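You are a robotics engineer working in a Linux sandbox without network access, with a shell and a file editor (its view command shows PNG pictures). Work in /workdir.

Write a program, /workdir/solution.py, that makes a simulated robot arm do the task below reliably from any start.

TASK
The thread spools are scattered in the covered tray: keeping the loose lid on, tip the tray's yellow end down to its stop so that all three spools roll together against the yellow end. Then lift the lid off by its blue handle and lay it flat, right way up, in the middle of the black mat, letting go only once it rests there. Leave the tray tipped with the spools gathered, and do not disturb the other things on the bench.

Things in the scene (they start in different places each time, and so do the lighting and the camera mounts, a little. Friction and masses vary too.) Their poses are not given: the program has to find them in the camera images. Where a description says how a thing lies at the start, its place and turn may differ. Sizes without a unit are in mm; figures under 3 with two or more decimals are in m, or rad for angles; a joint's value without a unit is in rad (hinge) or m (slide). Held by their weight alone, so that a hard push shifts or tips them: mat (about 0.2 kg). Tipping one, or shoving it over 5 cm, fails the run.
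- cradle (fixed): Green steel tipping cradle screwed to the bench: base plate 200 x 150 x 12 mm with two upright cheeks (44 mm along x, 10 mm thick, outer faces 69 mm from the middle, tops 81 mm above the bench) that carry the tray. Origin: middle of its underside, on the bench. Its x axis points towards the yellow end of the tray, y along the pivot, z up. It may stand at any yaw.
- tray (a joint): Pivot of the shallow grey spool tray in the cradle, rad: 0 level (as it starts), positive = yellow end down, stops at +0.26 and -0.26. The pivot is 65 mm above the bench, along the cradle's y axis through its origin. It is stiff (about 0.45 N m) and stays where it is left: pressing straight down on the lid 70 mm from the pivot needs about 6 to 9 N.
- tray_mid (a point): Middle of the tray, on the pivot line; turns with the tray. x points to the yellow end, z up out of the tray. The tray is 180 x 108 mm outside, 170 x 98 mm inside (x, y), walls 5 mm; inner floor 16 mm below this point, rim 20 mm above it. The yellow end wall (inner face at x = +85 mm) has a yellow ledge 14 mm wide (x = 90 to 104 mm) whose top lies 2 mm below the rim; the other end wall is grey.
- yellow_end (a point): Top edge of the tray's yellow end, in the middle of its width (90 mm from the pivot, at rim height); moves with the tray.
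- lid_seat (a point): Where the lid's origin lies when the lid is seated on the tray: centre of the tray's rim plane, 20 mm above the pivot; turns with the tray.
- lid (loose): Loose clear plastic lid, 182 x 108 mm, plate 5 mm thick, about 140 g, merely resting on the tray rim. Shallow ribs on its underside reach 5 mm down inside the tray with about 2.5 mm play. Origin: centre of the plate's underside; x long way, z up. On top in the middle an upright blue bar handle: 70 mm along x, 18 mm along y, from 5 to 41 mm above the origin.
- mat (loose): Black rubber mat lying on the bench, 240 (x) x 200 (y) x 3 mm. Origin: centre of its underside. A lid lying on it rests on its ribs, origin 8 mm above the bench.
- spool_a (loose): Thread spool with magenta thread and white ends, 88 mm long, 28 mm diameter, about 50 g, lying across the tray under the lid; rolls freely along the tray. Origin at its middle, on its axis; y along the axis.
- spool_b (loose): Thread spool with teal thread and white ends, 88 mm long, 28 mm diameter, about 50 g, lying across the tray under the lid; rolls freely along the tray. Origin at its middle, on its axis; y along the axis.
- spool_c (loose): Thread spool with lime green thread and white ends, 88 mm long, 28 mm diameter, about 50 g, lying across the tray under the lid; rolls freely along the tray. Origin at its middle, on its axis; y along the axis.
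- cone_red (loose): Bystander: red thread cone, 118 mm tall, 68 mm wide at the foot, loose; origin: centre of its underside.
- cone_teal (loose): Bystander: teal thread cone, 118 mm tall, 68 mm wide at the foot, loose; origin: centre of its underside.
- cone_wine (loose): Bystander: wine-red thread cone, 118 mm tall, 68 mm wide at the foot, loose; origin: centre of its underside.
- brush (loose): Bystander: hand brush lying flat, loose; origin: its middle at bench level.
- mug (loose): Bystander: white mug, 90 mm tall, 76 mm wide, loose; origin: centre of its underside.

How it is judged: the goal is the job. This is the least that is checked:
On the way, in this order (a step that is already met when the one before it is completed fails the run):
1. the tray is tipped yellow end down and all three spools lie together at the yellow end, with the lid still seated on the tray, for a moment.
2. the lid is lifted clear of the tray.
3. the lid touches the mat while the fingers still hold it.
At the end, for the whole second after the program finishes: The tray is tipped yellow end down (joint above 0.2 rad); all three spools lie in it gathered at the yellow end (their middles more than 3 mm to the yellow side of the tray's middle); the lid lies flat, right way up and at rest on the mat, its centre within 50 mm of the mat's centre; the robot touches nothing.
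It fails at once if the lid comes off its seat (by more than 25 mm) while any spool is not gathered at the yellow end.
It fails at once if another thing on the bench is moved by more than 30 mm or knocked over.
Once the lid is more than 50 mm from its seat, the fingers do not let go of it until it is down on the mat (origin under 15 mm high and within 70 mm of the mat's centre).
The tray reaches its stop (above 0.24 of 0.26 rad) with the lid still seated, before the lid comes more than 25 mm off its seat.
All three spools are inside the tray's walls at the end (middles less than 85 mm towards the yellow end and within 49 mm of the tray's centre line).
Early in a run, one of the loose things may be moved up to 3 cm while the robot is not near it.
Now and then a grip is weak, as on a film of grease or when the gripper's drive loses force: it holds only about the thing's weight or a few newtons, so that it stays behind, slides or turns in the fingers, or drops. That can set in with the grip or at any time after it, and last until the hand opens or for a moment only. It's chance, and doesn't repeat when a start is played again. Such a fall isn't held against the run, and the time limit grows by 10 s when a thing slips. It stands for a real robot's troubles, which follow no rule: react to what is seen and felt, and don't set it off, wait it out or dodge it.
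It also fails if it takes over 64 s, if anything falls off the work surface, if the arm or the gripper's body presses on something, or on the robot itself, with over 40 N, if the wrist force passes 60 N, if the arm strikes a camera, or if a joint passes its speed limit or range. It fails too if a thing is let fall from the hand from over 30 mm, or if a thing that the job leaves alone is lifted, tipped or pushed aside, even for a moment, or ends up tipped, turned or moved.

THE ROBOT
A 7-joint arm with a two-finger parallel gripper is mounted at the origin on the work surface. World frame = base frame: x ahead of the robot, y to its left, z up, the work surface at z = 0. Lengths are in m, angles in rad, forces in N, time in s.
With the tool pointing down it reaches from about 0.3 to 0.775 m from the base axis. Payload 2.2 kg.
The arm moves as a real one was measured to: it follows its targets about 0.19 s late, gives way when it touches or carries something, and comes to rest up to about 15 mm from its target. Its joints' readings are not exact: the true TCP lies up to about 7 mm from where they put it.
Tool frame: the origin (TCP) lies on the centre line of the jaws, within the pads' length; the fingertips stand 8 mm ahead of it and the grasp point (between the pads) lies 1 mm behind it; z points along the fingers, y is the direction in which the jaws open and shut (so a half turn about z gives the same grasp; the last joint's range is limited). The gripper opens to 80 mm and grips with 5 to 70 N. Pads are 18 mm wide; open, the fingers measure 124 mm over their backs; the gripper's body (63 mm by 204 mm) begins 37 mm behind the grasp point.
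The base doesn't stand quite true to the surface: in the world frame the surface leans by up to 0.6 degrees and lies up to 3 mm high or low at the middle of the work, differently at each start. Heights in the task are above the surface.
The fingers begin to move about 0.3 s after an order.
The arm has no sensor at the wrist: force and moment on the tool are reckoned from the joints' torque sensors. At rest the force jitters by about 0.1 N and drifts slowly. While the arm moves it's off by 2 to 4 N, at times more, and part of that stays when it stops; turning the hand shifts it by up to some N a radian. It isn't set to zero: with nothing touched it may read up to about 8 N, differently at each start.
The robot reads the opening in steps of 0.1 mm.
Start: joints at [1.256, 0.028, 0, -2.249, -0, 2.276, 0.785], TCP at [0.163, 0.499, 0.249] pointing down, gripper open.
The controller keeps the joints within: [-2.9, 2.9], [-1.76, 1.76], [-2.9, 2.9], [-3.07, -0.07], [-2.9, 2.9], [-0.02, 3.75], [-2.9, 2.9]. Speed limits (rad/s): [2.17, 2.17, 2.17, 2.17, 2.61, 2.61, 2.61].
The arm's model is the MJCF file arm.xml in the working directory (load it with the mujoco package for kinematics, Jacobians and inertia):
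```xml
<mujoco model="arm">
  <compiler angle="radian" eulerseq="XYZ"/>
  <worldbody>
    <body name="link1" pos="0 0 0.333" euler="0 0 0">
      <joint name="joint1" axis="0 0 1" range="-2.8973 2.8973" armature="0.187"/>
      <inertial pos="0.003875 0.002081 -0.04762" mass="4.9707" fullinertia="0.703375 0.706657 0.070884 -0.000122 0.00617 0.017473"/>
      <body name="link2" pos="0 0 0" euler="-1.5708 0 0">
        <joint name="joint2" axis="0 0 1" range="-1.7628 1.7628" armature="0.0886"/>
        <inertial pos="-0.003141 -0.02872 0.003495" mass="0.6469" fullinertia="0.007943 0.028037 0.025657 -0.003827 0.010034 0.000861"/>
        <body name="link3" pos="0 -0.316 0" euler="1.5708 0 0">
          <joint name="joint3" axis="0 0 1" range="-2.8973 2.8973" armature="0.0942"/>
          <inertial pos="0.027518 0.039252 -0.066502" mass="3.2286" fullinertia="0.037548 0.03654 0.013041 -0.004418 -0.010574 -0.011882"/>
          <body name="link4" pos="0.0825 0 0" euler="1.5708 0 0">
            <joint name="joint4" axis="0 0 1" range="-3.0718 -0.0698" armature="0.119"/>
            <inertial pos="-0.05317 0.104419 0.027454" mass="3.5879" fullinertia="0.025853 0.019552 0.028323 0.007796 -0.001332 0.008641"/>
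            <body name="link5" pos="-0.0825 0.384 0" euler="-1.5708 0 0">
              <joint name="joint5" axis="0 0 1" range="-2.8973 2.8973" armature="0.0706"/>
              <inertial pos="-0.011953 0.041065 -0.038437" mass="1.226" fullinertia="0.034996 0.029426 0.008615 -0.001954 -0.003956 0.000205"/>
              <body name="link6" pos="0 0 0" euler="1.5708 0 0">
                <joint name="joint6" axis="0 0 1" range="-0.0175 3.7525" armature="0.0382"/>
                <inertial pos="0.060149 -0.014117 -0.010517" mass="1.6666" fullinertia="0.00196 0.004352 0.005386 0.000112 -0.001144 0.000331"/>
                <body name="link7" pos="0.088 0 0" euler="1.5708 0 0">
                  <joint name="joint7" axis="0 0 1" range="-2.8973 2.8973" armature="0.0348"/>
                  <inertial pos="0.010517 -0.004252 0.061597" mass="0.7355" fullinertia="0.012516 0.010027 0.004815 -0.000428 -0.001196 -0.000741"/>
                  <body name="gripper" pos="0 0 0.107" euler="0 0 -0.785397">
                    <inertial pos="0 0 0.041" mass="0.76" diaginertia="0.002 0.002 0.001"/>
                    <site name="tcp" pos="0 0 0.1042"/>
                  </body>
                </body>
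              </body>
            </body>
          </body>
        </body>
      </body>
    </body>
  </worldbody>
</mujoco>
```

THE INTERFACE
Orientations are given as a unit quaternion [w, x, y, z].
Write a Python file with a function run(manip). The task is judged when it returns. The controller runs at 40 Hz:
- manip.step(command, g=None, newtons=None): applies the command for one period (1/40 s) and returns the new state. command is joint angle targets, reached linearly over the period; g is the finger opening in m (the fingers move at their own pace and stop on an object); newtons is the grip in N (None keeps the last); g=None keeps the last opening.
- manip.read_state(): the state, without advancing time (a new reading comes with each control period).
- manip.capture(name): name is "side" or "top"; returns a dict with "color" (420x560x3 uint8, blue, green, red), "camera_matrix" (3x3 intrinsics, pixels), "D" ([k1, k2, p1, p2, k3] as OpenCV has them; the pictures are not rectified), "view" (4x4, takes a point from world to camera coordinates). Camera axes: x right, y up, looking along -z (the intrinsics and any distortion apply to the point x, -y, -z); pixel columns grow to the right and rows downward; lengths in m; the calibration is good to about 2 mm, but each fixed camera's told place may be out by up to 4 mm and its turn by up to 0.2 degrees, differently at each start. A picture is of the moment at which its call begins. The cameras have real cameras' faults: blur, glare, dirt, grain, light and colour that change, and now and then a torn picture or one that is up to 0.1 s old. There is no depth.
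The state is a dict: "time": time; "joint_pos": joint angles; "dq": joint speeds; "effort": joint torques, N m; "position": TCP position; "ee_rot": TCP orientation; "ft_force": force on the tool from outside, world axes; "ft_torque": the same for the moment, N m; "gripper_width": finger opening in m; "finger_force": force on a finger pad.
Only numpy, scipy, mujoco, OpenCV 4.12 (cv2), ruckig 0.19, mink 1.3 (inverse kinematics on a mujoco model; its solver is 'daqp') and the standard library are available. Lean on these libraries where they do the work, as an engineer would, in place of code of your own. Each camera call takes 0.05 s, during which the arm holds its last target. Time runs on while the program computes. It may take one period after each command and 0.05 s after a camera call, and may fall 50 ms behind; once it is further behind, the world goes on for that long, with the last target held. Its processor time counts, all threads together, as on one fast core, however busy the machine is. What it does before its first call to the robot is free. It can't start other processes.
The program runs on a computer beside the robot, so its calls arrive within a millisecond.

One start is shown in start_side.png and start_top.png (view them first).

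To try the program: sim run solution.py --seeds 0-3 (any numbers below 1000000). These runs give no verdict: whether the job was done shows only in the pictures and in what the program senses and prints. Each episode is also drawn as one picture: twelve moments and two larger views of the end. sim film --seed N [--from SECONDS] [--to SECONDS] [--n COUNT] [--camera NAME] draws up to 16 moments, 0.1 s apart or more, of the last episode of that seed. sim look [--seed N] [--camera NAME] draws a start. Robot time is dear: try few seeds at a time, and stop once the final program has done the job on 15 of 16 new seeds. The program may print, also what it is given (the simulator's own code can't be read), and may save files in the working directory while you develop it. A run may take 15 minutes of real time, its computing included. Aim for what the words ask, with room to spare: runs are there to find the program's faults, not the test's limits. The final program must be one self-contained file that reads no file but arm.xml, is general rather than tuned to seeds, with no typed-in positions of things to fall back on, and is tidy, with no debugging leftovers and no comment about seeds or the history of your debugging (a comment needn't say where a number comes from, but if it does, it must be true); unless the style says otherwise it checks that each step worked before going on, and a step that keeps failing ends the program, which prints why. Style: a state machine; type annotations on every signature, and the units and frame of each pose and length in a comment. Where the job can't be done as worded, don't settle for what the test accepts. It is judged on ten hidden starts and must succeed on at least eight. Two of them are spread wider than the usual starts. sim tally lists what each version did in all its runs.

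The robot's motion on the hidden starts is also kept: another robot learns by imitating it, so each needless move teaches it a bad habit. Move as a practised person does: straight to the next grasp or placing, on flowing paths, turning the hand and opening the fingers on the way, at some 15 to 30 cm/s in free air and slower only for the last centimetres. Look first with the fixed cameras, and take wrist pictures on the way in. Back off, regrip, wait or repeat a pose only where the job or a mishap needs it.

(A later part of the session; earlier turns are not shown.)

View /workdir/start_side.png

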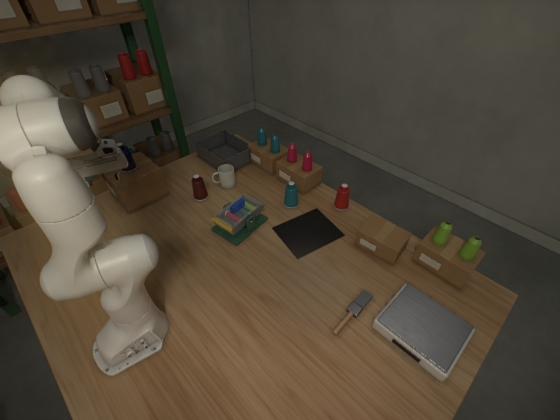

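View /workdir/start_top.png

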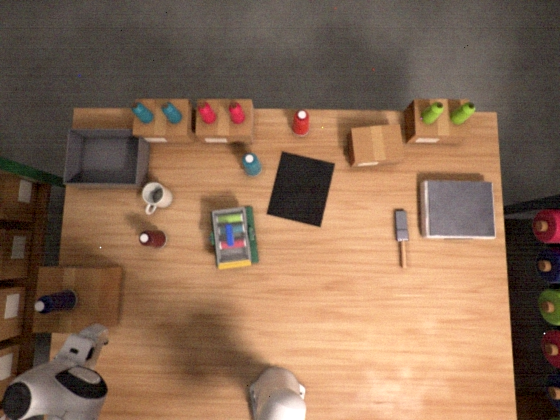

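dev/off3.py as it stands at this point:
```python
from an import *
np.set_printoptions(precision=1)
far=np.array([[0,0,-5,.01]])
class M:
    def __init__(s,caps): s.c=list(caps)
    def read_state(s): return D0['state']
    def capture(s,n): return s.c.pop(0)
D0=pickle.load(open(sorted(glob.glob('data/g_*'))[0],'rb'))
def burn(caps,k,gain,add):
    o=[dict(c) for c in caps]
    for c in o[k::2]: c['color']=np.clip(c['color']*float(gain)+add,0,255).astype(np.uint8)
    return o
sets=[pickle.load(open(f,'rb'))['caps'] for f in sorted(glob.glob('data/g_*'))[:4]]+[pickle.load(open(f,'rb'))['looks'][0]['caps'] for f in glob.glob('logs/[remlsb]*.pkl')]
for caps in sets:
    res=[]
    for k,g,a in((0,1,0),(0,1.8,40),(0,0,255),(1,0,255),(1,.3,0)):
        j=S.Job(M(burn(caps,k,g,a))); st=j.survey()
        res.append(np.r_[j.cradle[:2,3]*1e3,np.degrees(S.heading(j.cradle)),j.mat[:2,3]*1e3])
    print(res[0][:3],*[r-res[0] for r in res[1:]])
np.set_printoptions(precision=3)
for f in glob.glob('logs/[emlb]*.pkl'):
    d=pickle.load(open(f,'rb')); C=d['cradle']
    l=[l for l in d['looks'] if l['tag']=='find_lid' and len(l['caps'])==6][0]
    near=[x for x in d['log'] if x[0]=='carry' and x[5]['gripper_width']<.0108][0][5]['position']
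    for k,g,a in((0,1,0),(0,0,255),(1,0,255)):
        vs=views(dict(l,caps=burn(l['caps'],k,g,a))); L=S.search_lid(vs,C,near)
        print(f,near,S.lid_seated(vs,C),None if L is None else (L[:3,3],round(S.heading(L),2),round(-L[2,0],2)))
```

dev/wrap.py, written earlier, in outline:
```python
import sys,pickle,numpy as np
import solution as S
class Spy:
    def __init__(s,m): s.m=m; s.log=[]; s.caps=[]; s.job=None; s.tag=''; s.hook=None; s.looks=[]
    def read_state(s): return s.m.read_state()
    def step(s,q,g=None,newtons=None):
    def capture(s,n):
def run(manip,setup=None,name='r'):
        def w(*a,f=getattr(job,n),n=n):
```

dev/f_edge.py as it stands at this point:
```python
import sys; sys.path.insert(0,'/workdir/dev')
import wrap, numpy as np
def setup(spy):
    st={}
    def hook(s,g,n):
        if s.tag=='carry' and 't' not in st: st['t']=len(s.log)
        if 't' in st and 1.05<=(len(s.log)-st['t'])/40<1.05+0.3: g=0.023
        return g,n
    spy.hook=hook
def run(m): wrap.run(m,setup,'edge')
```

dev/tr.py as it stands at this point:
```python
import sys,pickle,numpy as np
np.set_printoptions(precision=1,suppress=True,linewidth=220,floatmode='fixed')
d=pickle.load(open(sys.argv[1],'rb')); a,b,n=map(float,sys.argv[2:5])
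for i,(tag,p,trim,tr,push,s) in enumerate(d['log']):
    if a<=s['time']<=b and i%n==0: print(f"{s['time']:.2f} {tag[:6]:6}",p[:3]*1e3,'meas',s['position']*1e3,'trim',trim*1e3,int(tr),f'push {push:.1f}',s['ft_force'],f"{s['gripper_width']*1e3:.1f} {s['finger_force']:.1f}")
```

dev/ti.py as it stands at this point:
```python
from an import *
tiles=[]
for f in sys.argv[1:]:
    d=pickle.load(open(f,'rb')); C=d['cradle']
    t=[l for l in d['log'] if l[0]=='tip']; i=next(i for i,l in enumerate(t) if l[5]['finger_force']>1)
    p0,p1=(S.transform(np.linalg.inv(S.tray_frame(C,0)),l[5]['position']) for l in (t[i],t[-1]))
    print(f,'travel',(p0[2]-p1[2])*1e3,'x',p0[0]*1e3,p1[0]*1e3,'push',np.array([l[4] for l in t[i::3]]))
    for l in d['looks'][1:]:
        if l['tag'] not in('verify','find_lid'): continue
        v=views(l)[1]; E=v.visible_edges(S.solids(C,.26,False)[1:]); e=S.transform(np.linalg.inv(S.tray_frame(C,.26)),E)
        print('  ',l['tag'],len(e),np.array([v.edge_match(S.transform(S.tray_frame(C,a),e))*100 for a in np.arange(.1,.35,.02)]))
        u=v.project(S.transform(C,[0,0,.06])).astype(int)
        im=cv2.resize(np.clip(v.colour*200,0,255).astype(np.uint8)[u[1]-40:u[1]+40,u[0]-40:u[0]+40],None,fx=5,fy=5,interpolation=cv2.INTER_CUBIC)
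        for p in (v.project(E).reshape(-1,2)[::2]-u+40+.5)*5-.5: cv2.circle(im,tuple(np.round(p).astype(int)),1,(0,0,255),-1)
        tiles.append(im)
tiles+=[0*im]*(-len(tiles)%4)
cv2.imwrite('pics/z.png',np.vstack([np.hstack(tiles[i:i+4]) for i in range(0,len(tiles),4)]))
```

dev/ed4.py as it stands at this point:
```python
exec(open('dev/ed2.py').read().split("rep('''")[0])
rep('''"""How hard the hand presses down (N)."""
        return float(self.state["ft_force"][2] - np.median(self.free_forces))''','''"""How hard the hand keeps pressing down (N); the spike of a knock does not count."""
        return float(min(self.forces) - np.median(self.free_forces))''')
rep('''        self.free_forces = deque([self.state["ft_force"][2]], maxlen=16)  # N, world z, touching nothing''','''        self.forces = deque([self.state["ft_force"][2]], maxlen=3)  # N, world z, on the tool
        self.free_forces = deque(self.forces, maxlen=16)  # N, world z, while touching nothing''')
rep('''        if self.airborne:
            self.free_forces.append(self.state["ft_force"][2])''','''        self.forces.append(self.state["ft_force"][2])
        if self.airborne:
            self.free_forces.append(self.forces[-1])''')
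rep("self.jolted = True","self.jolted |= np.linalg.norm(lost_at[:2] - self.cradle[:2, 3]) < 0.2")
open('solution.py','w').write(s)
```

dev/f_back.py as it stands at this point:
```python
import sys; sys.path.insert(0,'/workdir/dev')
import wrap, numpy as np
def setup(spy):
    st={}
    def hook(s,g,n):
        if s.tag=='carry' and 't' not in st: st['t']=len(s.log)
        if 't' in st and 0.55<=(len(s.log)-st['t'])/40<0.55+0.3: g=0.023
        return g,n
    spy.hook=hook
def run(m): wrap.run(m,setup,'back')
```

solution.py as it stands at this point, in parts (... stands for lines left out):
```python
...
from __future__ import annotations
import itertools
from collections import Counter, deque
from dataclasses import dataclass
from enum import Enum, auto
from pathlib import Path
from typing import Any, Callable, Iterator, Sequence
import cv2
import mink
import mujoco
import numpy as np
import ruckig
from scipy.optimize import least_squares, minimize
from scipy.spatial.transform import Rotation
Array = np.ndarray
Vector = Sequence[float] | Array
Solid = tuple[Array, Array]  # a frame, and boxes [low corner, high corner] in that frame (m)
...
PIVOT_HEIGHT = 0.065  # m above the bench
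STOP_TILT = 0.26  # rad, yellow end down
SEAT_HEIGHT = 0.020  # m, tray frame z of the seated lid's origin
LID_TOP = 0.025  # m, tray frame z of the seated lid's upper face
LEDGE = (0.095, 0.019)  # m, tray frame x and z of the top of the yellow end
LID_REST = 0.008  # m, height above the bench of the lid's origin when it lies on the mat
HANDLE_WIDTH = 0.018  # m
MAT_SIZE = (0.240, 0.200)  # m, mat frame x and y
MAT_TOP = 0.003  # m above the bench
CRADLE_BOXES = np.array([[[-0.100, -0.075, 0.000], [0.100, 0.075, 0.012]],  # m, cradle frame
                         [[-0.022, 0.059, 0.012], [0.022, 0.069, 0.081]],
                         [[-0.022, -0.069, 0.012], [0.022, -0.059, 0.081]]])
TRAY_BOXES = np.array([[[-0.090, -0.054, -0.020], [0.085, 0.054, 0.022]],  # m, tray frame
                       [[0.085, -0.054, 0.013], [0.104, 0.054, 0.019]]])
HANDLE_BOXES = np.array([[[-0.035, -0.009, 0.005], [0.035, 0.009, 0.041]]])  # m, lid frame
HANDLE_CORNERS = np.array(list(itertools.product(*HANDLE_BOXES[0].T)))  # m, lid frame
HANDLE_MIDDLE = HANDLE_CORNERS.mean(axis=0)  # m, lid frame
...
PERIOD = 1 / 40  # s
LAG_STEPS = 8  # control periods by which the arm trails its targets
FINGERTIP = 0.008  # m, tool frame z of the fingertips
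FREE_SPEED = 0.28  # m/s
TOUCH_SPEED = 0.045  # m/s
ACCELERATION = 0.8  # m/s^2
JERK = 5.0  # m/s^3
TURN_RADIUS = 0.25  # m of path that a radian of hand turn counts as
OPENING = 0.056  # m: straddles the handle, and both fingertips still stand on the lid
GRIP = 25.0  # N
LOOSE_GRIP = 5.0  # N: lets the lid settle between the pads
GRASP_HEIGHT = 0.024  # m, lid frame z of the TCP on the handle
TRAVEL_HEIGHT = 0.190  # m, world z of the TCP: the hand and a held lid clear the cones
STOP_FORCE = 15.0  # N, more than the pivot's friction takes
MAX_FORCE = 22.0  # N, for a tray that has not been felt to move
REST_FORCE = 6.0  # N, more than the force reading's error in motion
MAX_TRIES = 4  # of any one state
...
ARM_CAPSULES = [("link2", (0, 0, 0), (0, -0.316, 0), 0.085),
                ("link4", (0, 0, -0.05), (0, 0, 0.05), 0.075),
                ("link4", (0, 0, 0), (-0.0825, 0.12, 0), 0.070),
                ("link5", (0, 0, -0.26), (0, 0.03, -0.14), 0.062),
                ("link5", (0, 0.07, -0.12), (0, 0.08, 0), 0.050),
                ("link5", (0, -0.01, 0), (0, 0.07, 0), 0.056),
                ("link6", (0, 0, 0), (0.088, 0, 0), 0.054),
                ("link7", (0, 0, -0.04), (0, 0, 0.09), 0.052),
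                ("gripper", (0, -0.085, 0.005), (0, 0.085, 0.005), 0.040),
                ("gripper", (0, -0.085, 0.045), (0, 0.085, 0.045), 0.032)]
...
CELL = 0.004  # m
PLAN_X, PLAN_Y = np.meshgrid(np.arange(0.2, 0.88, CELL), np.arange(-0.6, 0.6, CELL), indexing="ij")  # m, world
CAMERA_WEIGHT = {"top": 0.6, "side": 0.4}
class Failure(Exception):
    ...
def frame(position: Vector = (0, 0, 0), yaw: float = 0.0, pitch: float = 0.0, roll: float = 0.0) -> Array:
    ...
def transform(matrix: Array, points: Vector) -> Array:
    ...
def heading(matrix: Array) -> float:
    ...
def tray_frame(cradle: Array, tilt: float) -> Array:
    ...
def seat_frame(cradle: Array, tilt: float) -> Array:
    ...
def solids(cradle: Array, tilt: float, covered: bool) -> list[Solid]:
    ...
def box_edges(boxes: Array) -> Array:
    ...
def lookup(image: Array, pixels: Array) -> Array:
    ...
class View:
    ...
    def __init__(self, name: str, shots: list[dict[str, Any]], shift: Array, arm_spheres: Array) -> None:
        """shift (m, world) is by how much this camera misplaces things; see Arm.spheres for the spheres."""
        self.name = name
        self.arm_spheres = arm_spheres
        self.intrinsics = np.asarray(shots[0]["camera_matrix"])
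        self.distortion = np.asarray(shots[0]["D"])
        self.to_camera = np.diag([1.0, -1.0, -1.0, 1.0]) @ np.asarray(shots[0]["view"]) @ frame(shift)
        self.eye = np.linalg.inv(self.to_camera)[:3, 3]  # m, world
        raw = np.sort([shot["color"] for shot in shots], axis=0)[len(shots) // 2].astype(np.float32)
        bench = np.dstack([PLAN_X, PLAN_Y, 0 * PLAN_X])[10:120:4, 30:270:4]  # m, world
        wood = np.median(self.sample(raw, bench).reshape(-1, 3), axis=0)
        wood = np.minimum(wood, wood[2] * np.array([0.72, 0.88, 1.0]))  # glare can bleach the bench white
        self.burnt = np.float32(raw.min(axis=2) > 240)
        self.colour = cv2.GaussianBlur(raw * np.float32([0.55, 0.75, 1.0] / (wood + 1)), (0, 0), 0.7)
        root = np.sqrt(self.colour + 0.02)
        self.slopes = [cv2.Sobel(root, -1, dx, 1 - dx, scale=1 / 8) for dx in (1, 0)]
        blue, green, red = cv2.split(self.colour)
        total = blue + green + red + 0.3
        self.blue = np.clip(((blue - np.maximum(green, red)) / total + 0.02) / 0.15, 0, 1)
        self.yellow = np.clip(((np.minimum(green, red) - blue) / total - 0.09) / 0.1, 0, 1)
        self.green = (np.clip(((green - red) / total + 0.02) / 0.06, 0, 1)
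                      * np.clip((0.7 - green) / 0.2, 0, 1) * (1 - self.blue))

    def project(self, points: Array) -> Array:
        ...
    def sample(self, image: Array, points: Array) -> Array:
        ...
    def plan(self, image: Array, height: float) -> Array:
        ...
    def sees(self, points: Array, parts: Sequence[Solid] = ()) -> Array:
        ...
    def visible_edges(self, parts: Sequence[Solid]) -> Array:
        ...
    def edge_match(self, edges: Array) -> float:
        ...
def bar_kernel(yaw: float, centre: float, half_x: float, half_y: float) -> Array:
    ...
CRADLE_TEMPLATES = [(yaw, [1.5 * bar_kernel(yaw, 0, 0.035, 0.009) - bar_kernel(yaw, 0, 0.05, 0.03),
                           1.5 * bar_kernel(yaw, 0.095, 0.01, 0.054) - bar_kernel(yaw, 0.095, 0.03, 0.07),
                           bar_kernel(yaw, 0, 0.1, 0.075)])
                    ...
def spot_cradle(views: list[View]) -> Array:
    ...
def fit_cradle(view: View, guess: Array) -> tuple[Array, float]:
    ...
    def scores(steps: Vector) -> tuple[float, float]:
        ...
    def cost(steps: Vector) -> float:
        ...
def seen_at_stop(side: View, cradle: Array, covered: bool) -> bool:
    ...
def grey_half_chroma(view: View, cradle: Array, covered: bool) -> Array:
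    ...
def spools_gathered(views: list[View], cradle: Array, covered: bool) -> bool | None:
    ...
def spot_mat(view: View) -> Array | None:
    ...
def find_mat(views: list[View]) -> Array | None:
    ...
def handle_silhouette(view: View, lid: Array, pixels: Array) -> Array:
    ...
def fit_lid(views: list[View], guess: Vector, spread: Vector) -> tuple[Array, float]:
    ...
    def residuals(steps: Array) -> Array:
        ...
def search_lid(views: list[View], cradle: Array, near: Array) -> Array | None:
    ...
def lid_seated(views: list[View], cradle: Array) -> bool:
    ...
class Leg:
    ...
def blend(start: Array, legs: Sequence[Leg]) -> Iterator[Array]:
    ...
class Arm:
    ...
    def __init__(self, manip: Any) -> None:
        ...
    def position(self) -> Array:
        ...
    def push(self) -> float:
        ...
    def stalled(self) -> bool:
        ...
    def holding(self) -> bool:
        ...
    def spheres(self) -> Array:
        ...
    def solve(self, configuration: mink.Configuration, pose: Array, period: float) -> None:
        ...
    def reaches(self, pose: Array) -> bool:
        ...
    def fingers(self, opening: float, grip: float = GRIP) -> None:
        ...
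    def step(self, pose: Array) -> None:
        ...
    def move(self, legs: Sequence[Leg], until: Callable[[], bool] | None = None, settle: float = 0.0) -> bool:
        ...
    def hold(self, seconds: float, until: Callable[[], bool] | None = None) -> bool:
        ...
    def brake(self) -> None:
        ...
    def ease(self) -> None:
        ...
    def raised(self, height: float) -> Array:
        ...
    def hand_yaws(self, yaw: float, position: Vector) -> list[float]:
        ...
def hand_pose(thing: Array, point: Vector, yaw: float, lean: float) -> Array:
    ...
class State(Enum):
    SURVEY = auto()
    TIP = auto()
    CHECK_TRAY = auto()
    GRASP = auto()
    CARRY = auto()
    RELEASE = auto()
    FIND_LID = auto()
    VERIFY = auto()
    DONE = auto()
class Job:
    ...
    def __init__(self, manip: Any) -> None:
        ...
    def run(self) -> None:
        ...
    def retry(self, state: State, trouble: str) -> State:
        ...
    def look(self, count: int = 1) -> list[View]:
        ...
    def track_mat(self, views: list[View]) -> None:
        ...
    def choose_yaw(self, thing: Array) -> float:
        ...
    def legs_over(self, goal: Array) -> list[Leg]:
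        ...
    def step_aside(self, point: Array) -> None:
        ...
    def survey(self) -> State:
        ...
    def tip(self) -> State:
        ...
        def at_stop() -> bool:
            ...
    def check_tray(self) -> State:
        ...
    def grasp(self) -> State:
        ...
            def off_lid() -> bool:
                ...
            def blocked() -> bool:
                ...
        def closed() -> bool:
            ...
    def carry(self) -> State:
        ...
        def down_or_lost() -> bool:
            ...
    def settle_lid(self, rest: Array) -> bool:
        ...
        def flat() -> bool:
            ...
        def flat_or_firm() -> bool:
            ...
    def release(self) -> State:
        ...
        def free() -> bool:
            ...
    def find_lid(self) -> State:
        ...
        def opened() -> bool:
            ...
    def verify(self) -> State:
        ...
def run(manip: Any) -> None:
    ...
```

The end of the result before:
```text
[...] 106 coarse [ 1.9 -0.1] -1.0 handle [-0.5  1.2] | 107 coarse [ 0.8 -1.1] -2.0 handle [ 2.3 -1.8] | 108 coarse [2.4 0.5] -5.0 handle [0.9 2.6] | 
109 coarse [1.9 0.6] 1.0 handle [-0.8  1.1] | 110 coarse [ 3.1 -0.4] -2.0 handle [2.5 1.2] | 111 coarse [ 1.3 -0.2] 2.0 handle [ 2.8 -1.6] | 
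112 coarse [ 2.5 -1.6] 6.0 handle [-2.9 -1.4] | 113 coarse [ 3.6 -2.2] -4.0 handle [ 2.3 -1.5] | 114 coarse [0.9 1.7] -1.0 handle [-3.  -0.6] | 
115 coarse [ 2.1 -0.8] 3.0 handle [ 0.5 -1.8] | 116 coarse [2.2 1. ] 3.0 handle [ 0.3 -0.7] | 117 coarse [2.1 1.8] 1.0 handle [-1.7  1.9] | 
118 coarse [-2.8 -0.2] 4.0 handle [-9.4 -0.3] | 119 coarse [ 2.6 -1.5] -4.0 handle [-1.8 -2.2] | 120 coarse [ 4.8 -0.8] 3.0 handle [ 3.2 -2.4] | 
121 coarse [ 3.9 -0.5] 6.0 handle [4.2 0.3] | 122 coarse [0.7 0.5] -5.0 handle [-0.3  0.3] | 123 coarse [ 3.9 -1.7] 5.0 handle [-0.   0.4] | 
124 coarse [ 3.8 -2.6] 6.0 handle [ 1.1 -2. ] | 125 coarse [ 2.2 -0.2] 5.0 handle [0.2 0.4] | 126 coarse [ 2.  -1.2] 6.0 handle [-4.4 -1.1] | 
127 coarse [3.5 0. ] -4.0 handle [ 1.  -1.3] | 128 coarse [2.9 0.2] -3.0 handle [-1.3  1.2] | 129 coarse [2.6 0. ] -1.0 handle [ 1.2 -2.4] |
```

```bash
cd /workdir; cat > dev/ed7.py <<'E'
exec(open('dev/ed2.py').read().split("rep('''")[0])
rep('''/ 0.1, 0, 1)
        self.green''','''/ 0.1, 0, 1)
        self.yellow[(raw[..., 1] > 250) & (raw[..., 0] > 170)] = 0  # overexposed wood looks yellow too
        self.green''')
open('solution.py','w').write(s)
E
python dev/ed7.py; python dev/off3.py | cut -c1-170 | head -14
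cat > dev/f_crook.py <<'E'
import sys; sys.path.insert(0,'/workdir/dev')
import wrap, numpy as np
S=wrap.S
def setup(spy):
    j=spy.job; g=j.grasp
    def grasp():
        true=j.lid; j.lid=true@S.frame((0,0,0.012),pitch=-0.3); r=g(); j.lid=j.lid; return r
    j.grasp=grasp
    c=j.carry
    def carry():
        j.lid=S.frame(j.arm.position-[0,0,.024],S.heading(j.lid)); return c()
    j.carry=carry
def run(m): wrap.run(m,setup,'crook')
E
sim run dev/f_back.py --seeds 11;  sim run dev/f_back.py --seeds 15; sim run dev/f_crook.py --seeds 16; sim run dev/f_edge.py --seeds 17
```

```text
[ 523.8  154.2 -174. ] [-2.9 -2.2 -0.1  0.1  0.2] [-3.2 -2.1 -0.  -3.5 -1.9] [2.9 1.9 0.  3.5 1.9] [-0.2 -0.1 -0.1 -0.1 -0. ]
[ 522.7   43.5 -146.8] [-1.5 -0.5 -0.3 -0.  -0.1] [-0.8  1.2 -0.2 -1.4  0.2] [ 0.3 -0.6  0.1  1.4 -0.2] [-0.  -0.1  0.   0.   0. ]
[627.2 119.6 161.2] [-0.4 -5.4 -0.1  0.2  0. ] [-0.6 -6.1 -0.1  0.7 -5.7] [ 0.9  6.7  0.2 -0.7  5.7] [-0.  -0.1 -0.  -0.1  0. ]
[613.9  50.3  29.7] [ -10.9   -7.7 -179.6   -0.1    0.1] [-1.2 -3.2 -0.  -2.  -1.4] [ 0.7  2.  -0.1  2.   1.4] [-1.5 -0.9  0.1  0.  -0. ]
0.0 s: the cradle is not seen; going to SURVEY
[ 573.3   31.4 -169.5] [-0.4 -1.1 -0.1  1.5 -1.5] [-0.4 -1.1 -0.1  1.5 -1.5] [-573.3  -31.4  169.5 -508.9  320.4] [-0.1 -0.1  0.1 -0.1  0.1]
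[665.6 143.6 -77.2] [ 0.  -0.8 -0.2  0.1  0.2] [ 0.  -0.8 -0.2 -0.3 -1.2] [-0.   0.7  0.2  0.3  1.2] [-0.1 -0.1 -0.   0.1 -0.1]
[ 654.6  125.  -126.7] [-1.1  1.3 -0.3  0.1  0.2] [-1.1  2.6 -0.4 -1.   2.5] [ 0.2 -2.3  0.5  1.  -2.5] [-0.1 -0.   0.   0.5 -0.8]
[610.4 193.8 -45.3] [1.6 1.1 0.2 0.1 0.1] [3.4 2.2 0.  1.5 2.1] [-2.1 -1.7  0.1 -1.5 -2.1] [-0.  -0.   0.   0.1 -0. ]
[ 485.3  128.6 -115.4] [-3.5 -0.5 -0.2 -0.3  0.3] [-4.9 -1.5 -0.3 -2.7  1.1] [ 2.8  0.9  0.2  2.7 -1.1] [-0. -0. -0.  0.  0.]
[591.5  80.8 -99. ] [-1.6  0.7 -0.3 -0.2  0.2] [-0.3  2.7 -0.2 -1.6  0.7] [ 0.1 -1.3  0.1  1.6 -0.7] [ 0.  0.  0. -0.  0.]
[570.4 116.1 160.4] [-2.6 -1.8  0.2  0.1 -0.1] [-3.9 -1.1  0.1 -3.4 -1.3] [ 3.4  1.2 -0.1  3.4  1.3] [-0.  -0.   0.  -0.1  0.1]
[580.2  16.5 130.3] [-0.3 -3.   0.4  0.3 -2.2] [-0.2 -4.   0.6  0.3 -2.2] [ 0.1  2.6 -0.4 -0.3  2.2] [ 0.1  0.1  0.  -0.2 -0.1]
[ 482.7  240.2 -150.8] [-0.8 -0.2  0.1  0.2  0.1] [-1.2 -0.4  0.4  0.5  0.1] [ 1.   0.3 -0.3 -0.5 -0.1] [-0.1 -0.1  0.1 -0.1 -0.1]
seed 11: ran (37.59 s, 0.84 s of it while the program computed)
  peaks (forces smoothed over 0.04 s; joint_speed as a share of its limit): {'wrist_N': 23.44, 'joint_speed': 0.52}
  printed:
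    survey 0.0-0.8; tip 0.8-5.5; check_tray 5.5-5.5; grasp 5.5-7.4; 8.9 s: the lid slipped out of the fingers; going to FIND_LID
    carry 7.4-8.9; step_aside 9.8-11.9; find_lid 8.9-12.3; grasp 12.3-15.2; 16.2 s: the lid slipped out of the fingers; going to FIND_LID
    carry 15.2-16.2; step_aside 17.1-19.0; find_lid 16.2-19.4; grasp 19.4-22.5; carry 22.5-26.4; release 26.4-28.1; step_aside 28.2-31.3; 31.3 s: the tray or the spools have moved back; going to TIP
    verify 28.1-31.6; tip 31.6-36.1; verify 36.1-36.2; DONE
    cradle [0.573 0.031] -2.96 seat_err -0.0025 felt False
seed 11 drawn, picture: /workdir/pics/film_30_11.png
1 run
seed 15: ran (21.51 s, 0.81 s of it while the program computed)
  peaks (forces smoothed over 0.04 s; joint_speed as a share of its limit): {'wrist_N': 22.28, 'joint_speed': 0.51}
  printed:
    survey 0.0-0.8; tip 0.8-5.2; check_tray 5.2-5.3; grasp 5.3-7.2; 8.7 s: the lid slipped out of the fingers; going to FIND_LID
    carry 7.2-8.7; step_aside 9.6-11.8; find_lid 8.7-12.3; grasp 12.3-15.1; carry 15.1-18.4; release 18.4-20.0; verify 20.0-20.1; DONE
    cradle [0.588 0.138] -2.86 seat_err 0.0 felt True
seed 15 drawn, picture: /workdir/pics/film_31_15.png
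1 run
seed 16: ran (15.07 s, 0.54 s of it while the program computed)
  peaks (forces smoothed over 0.04 s; joint_speed as a share of its limit): {'wrist_N': 20.99, 'joint_speed': 0.44}
  printed:
    survey 0.0-0.8; tip 0.8-5.4; check_tray 5.4-5.5; grasp 5.5-7.4; settle_lid 11.1-12.0; carry 7.4-12.0; release 12.0-13.7; verify 13.7-13.8; DONE
    cradle [0.569 0.193] -0.95 seat_err 0.0063 felt True
seed 16 drawn, picture: /workdir/pics/film_32_16.png
1 run
seed 17: ran (23.42 s, 0.82 s of it while the program computed)
  peaks (forces smoothed over 0.04 s; joint_speed as a share of its limit): {'wrist_N': 18.97, 'joint_speed': 0.45}
  printed:
    survey 0.0-0.8; tip 0.8-5.5; check_tray 5.5-5.7; grasp 5.7-7.5; 9.5 s: the lid slipped out of the fingers; going to FIND_LID
    carry 7.5-9.5; step_aside 10.4-12.4; find_lid 9.5-13.0; grasp 13.0-16.5; carry 16.5-20.4; release 20.4-22.0; verify 22.0-22.1; DONE
    cradle [0.582 0.183] -0.83 seat_err 0.0081 felt True
seed 17 drawn, picture: /workdir/pics/film_33_17.png
1 run
```

```bash
cd /workdir; python dev/tr.py logs/back_573_31.pkl 14.3 16.3 3 | cut -c1-130; echo; python dev/tr.py logs/crook* 10.3 12.7 3 | cut -c1-130; python dev/ti.py logs/back_573_31.pkl logs/back_588* logs/edge_582* | cut -c1-150;  python dev/an.py logs/crook* logs/back_588* logs/edge_582* logs/back_573* | grep -v press
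```

View /workdir/pics/z.png

View /workdir/pics/film_33_17.png

```text
14.30 grasp  [556.2  35.9  96.8] meas [552.2  30.5 103.4] trim [ 5.4 -0.9  2.7] 0 push 2.5 [-5.0  3.7 -0.4] 56.0 0.0
14.38 grasp  [556.2  35.9  96.8] meas [553.1  30.9 100.1] trim [ 5.9 -0.1  2.7] 0 push 1.0 [-5.0  2.4 -1.2] 56.0 0.0
14.45 grasp  [556.2  35.9  96.8] meas [554.0  31.5  98.1] trim [6.5 0.9 2.7] 0 push 1.0 [-5.2  1.9 -0.8] 56.0 0.0
14.53 grasp  [556.2  35.9  96.8] meas [554.9  32.3  97.4] trim [6.9 1.8 2.7] 0 push 1.5 [-4.8  1.4 -0.3] 56.0 0.0
14.60 grasp  [556.2  35.9  96.8] meas [555.9  33.2  97.5] trim [7.1 2.6 2.7] 0 push 1.5 [-4.5  1.2 -1.0] 56.0 0.0
14.68 grasp  [556.2  35.9  96.8] meas [556.7  34.1  98.0] trim [7.1 2.6 2.7] 0 push 1.2 [-4.6  1.8  0.3] 56.0 0.0
14.75 grasp  [556.2  35.9  96.8] meas [557.3  34.9  98.4] trim [7.1 2.6 2.7] 0 push 2.6 [-4.0  1.8  0.2] 56.0 0.0
14.82 grasp  [556.2  35.9  96.8] meas [557.5  35.4  98.6] trim [7.1 2.6 2.7] 0 push 2.5 [-4.3  1.6  0.1] 52.0 0.0
14.90 grasp  [556.2  35.9  96.8] meas [557.5  35.6  98.6] trim [7.1 2.6 2.7] 0 push 2.4 [-4.3  1.9  0.5] 45.2 0.0
15.07 grasp  [556.2  35.9  96.8] meas [557.6  35.6  98.7] trim [7.1 2.6 2.7] 0 push 2.2 [-4.2  1.5  0.2] 27.8 0.2
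15.15 grasp  [556.2  35.9  96.8] meas [558.2  33.7  98.9] trim [7.1 2.6 2.7] 0 push 2.4 [-2.8 -0.1  0.3] 20.4 1.4
15.22 carry  [556.2  35.9  96.9] meas [558.8  32.5  99.0] trim [7.1 2.6 2.7] 0 push 1.5 [-3.7  2.3 -0.5] 18.7 23.8
15.30 carry  [556.1  35.8  98.4] meas [558.9  32.5  98.8] trim [7.1 2.6 2.7] 0 push 1.8 [-3.9  2.3  0.7] 18.7 23.8
15.38 carry  [555.6  35.7 102.8] meas [558.9  32.5  98.8] trim [7.1 2.6 2.7] 0 push 3.0 [-2.9  1.4 -0.3] 18.9 14.3
15.45 carry  [555.1  35.6 108.9] meas [558.9  32.5  98.9] trim [7.1 2.6 2.7] 0 push 1.9 [-4.1  1.2 -0.1] 19.0 7.8
15.53 carry  [554.6  35.4 116.3] meas [559.3  32.6  99.2] trim [7.1 2.6 2.7] 0 push 1.7 [-4.3  2.2 -0.8] 19.0 7.6
15.60 carry  [554.4  35.4 125.1] meas [560.4  32.6 100.6] trim [7.1 2.6 2.7] 0 push 0.0 [-3.6  2.6 -2.2] 19.0 7.6
15.68 carry  [554.3  35.4 136.0] meas [561.7  32.7 104.1] trim [7.1 2.6 2.7] 0 push -1.1 [-2.7  2.3 -3.4] 19.0 7.6
15.75 carry  [554.3  35.4 149.2] meas [562.3  32.9 110.0] trim [7.1 2.6 2.7] 0 push -1.3 [-1.9 -1.3 -3.9] 19.0 7.6
15.82 carry  [554.3  35.4 163.1] meas [562.7  33.1 119.0] trim [7.0 2.6 2.9] 1 push -1.6 [-4.3 -1.1 -4.4] 19.0 7.6
15.90 carry  [554.3  34.9 175.5] meas [563.3  33.4 131.1] trim [6.6 2.7 3.4] 1 push -1.8 [-4.3 -0.1 -4.3] 18.6 7.6
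15.97 carry  [553.8  32.0 184.3] meas [564.0  33.9 145.8] trim [6.2 2.8 3.7] 1 push -1.5 [-4.6  3.2 -5.0] 7.1 0.0
16.05 carry  [553.3  29.0 189.8] meas [564.3  35.0 161.2] trim [5.9 2.8 4.0] 1 push -1.8 [-4.2  3.0 -2.8] 1.4 0.0
16.12 carry  [553.0  27.5 192.6] meas [564.0  35.3 174.8] trim [5.4 2.8 4.2] 1 push -0.6 [-2.8  1.9 -3.5] 0.4 0.0
16.20 find_l [553.0  27.3 192.9] meas [563.0  35.3 184.8] trim [4.7 2.6 4.5] 1 push -0.0 [-3.4  2.5 -1.8] 0.4 0.0
16.27 find_l [553.0  27.3 192.9] meas [561.8  35.0 190.8] trim [3.5 1.9 4.6] 1 push 0.4 [-3.1  2.9 -3.0] 0.4 0.0

10.37 carry  [ 563.0 -270.5   53.5] meas [ 548.8 -268.3   68.6] trim [-0.0 -1.8  8.4] 0 push 4.2 [-1.3  4.8  7.3] 17.9 25.0
10.44 carry  [ 563.0 -270.5   50.2] meas [ 548.8 -268.3   64.6] trim [-0.0 -1.8  8.4] 0 push 4.3 [0.1 4.7 6.3] 17.9 25.0
10.52 carry  [ 563.0 -270.5   46.8] meas [ 549.6 -268.7   63.8] trim [-0.0 -1.8  8.4] 0 push 4.3 [-0.1  5.5  7.4] 17.9 25.0
10.59 carry  [ 563.0 -270.5   43.4] meas [ 550.5 -269.1   63.7] trim [-0.0 -1.8  8.4] 0 push 4.5 [0.1 5.1 7.1] 17.9 25.0
10.67 carry  [ 563.0 -270.5   40.0] meas [ 550.9 -269.3   62.9] trim [-0.0 -1.8  8.4] 0 push 5.1 [-0.2  4.5  8.4] 17.9 25.0
10.74 carry  [ 563.0 -270.5   36.7] meas [ 551.1 -269.3   61.1] trim [-0.0 -1.8  8.4] 0 push 6.4 [0.6 4.2 8.2] 17.9 25.0
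10.82 carry  [ 563.0 -270.5   33.3] meas [ 551.1 -269.3   58.2] trim [-0.0 -1.8  8.4] 0 push 5.8 [0.2 3.5 8.9] 17.9 25.0
10.89 carry  [ 563.0 -270.5   29.9] meas [ 551.1 -269.3   54.5] trim [-0.0 -1.8  8.4] 0 push 6.9 [-0.7  4.9  8.7] 17.9 25.0
10.97 carry  [ 563.0 -270.5   26.5] meas [ 551.6 -269.5   52.2] trim [-0.0 -1.8  8.4] 0 push 6.4 [2.3 2.9 5.7] 17.9 25.0
11.04 carry  [ 563.0 -270.5   23.2] meas [ 552.0 -269.7   52.2] trim [-0.0 -1.8  8.4] 0 push 3.7 [-6.4  7.4 17.6] 17.9 25.0
11.12 settle [ 563.0 -270.5   22.0] meas [ 552.4 -269.8   51.5] trim [-0.0 -1.8  8.4] 0 push 11.4 [-1.3  5.2 13.0] 18.0 5.0
11.19 settle [ 563.0 -270.5   22.0] meas [ 553.2 -270.1   50.1] trim [-0.0 -1.8  8.4] 0 push 11.0 [ 0.6  4.6 12.7] 18.0 5.0
11.27 settle [ 563.0 -270.5   22.0] meas [ 554.1 -270.4   48.5] trim [-0.0 -1.8  8.4] 0 push 10.7 [ 1.0  5.0 13.1] 18.0 5.0
11.34 settle [ 563.0 -270.5   22.0] meas [ 554.8 -270.6   47.2] trim [-0.0 -1.8  8.4] 0 push 10.7 [ 1.9  5.2 12.9] 18.0 5.0
11.42 settle [ 563.0 -270.5   22.0] meas [ 555.2 -270.7   46.5] trim [-0.0 -1.8  8.4] 0 push 10.4 [ 1.4  5.3 12.6] 18.0 5.0
11.49 settle [ 563.0 -270.5   22.0] meas [ 555.3 -270.8   46.2] trim [-0.0 -1.8  8.4] 0 push 10.5 [ 1.3  5.4 12.7] 18.0 5.0
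11.57 settle [ 563.0 -270.5   21.9] meas [ 555.3 -270.8   46.2] trim [-0.0 -1.8  8.4] 0 push 10.7 [ 1.1  5.3 12.8] 18.0 5.0
11.64 settle [ 563.0 -270.5   20.5] meas [ 555.3 -270.8   46.2] trim [-0.0 -1.8  8.4] 0 push 10.5 [ 1.1  5.4 12.6] 18.0 5.0
11.72 settle [ 563.0 -270.5   17.3] meas [ 555.3 -270.8   46.1] trim [-0.0 -1.8  8.4] 0 push 10.6 [ 0.7  5.5 13.5] 18.0 5.0
11.79 settle [ 563.0 -270.5   13.9] meas [ 555.4 -270.8   45.9] trim [-0.0 -1.8  8.4] 0 push 11.0 [ 1.7  5.0 12.9] 18.0 5.0
11.87 settle [ 563.0 -270.5   10.6] meas [ 555.8 -270.9   44.9] trim [-0.0 -1.8  8.4] 0 push 10.9 [ 2.1  3.7 12.9] 18.0 5.0
11.94 settle [ 563.0 -270.5    7.2] meas [ 556.5 -271.2   42.8] trim [-0.0 -1.8  8.4] 0 push 10.9 [ 2.6  4.9 12.5] 18.0 5.0
12.02 releas [ 563.0 -270.5    6.2] meas [ 557.1 -271.3   41.8] trim [-0.0 -1.8  8.4] 0 push 4.8 [-3.2  5.8 18.3] 17.9 25.0
12.09 releas [ 563.0 -270.5    7.7] meas [ 557.1 -271.3   41.8] trim [-0.0 -1.8  8.4] 0 push 16.3 [-3.8  6.7 21.7] 17.9 25.0
12.17 releas [ 563.0 -270.5   12.6] meas [ 557.1 -271.3   41.8] trim [-0.0 -1.8  8.4] 0 push 19.7 [-3.8  6.8 21.8] 17.9 25.0
12.24 releas [ 563.0 -270.5   20.4] meas [ 557.1 -271.3   41.8] trim [-0.0 -1.8  8.4] 0 push 19.8 [-3.5  6.6 20.7] 17.9 25.0
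12.32 releas [ 563.0 -270.5   29.1] meas [ 556.9 -271.2   41.0] trim [-0.0 -1.8  8.4] 0 push 2.5 [3.3 3.5 3.0] 20.0 0.0
12.39 releas [ 563.0 -270.5   36.5] meas [ 556.0 -270.7   37.4] trim [ 0.4 -1.8  8.4] 0 push 0.5 [3.4 2.8 3.2] 26.4 0.0
12.47 releas [ 563.0 -270.5   40.8] meas [ 555.6 -270.5   35.8] trim [ 1.0 -1.8  8.4] 0 push 0.7 [3.9 2.9 3.0] 33.6 0.0
12.54 releas [ 563.0 -270.5   41.9] meas [ 557.0 -271.2   36.9] trim [ 1.5 -1.8  8.4] 0 push 1.0 [3.6 3.5 3.3] 41.0 0.0
12.62 releas [ 563.0 -270.5   42.0] meas [ 559.3 -272.2   39.0] trim [ 1.5 -1.8  8.4] 0 push -0.3 [1.8 3.1 1.4] 48.5 0.0
12.69 releas [ 563.0 -270.5   42.3] meas [ 561.2 -273.1   40.9] trim [ 1.5 -1.8  8.4] 0 push -0.6 [3.2 2.5 1.1] 54.3 0.0
logs/back_573_31.pkl travel -93.68786550906457 x 73.26672907713194 87.26973795760601 push [ 1.6  7.2  7.   7.7  7.8  7.8  8.   7.7  6.9  6.2 15.  16.2
 -0.7 -0.4  0.6  1.2  0.9  2.6  2.8  2.6  2.4  3.   1.4  0.9  1.1  1.5 11.5 11.1 11.4 13.3 16.2 18.7 21.3 21.9 17.4  9.9  0.5 -1.9 -3.9 -3.  -2.6 -1.9
   find_lid 33 [22.4 26.3 29.7 32.4 34.1 35.  35.  34.3 33.  31.3 29.3 27.1 25. ]
   find_lid 48 [20.8 24.  27.  29.3 30.8 31.7 31.9 31.5 30.7 29.4 28.  26.3 24.6]
   find_lid 43 [20.4 23.8 26.7 28.9 30.4 31.3 31.4 31.1 30.2 29.  27.6 26.  24.4]
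   find_lid 48 [20.7 24.  26.9 29.2 30.7 31.5 31.7 31.4 30.6 29.4 28.  26.4 24.8]
   verify 29 [19.1 24.1 28.7 32.4 34.8 36.2 36.6 36.2 35.  33.2 31.1 28.6 26.1]
   verify 48 [21.9 25.3 28.6 31.2 33.  34.1 34.4 34.1 33.3 32.1 30.6 28.8 27. ]
   verify 41 [19.9 23.5 26.9 29.7 31.6 32.8 33.2 33.  32.2 31.1 29.6 27.9 26.2]
logs/back_588_138.pkl travel 20.88379060616548 x 74.09552171222067 75.01654844252847 push [ 0.7  6.3  5.9  6.8  7.1  6.7  6.3  6.6  7.1  7.1 15.5 15.7
   find_lid 35 [17.2 20.6 23.9 26.7 28.6 30.  30.6 30.5 29.9 28.8 27.3 25.5 23.5]
   find_lid 48 [18.3 21.3 24.5 26.9 28.6 29.7 30.2 30.1 29.5 28.5 27.2 25.6 23.8]
   verify 35 [18.6 22.5 26.2 29.2 31.4 33.  33.6 33.6 32.8 31.6 29.9 27.9 25.6]
logs/edge_582_183.pkl travel 17.225738485304788 x 68.72086462947391 74.49788216372133 push [-0.2  1.7  0.8  3.6  5.5  6.   7.2  7.5  9.   8.6  9.1  8.
   find_lid 29 [25.4 26.9 28.2 29.3 30.4 31.4 32.1 32.2 31.7 30.7 30.1 29.2 28.4]
   find_lid 44 [27.3 28.5 29.6 30.5 31.4 32.2 32.7 32.8 32.4 31.7 31.2 30.5 29.6]
   verify 31 [27.5 28.5 29.4 30.2 31.  32.1 33.  33.4 33.3 32.7 32.1 31.5 30.5]
crook_569_193.pkl | che n9 0.015 stop=True | ver n9 0.006 stop=True | lid 0.97 [-6.1 -1.9] 1deg
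back_588_138.pkl | che n9 0.008 stop=True | ver n9 0.005 stop=True | lid 0.96 [4.8 6.6] -0deg
edge_582_183.pkl | che n9 0.013 stop=True | ver n9 0.008 stop=True | lid 0.97 [-8.8  5.6] 1deg
back_573_31.pkl | che n9 0.003 stop=True | ver n9 0.008 stop=False | lid 0.97 [-4.7  2.3] 0deg | ver n9 0.001 stop=False | lid 0.96 [-4.6  2.1] 1deg | ver n9 0.010 stop=False | lid 0.94 [-5.3  0.7] 1deg
```

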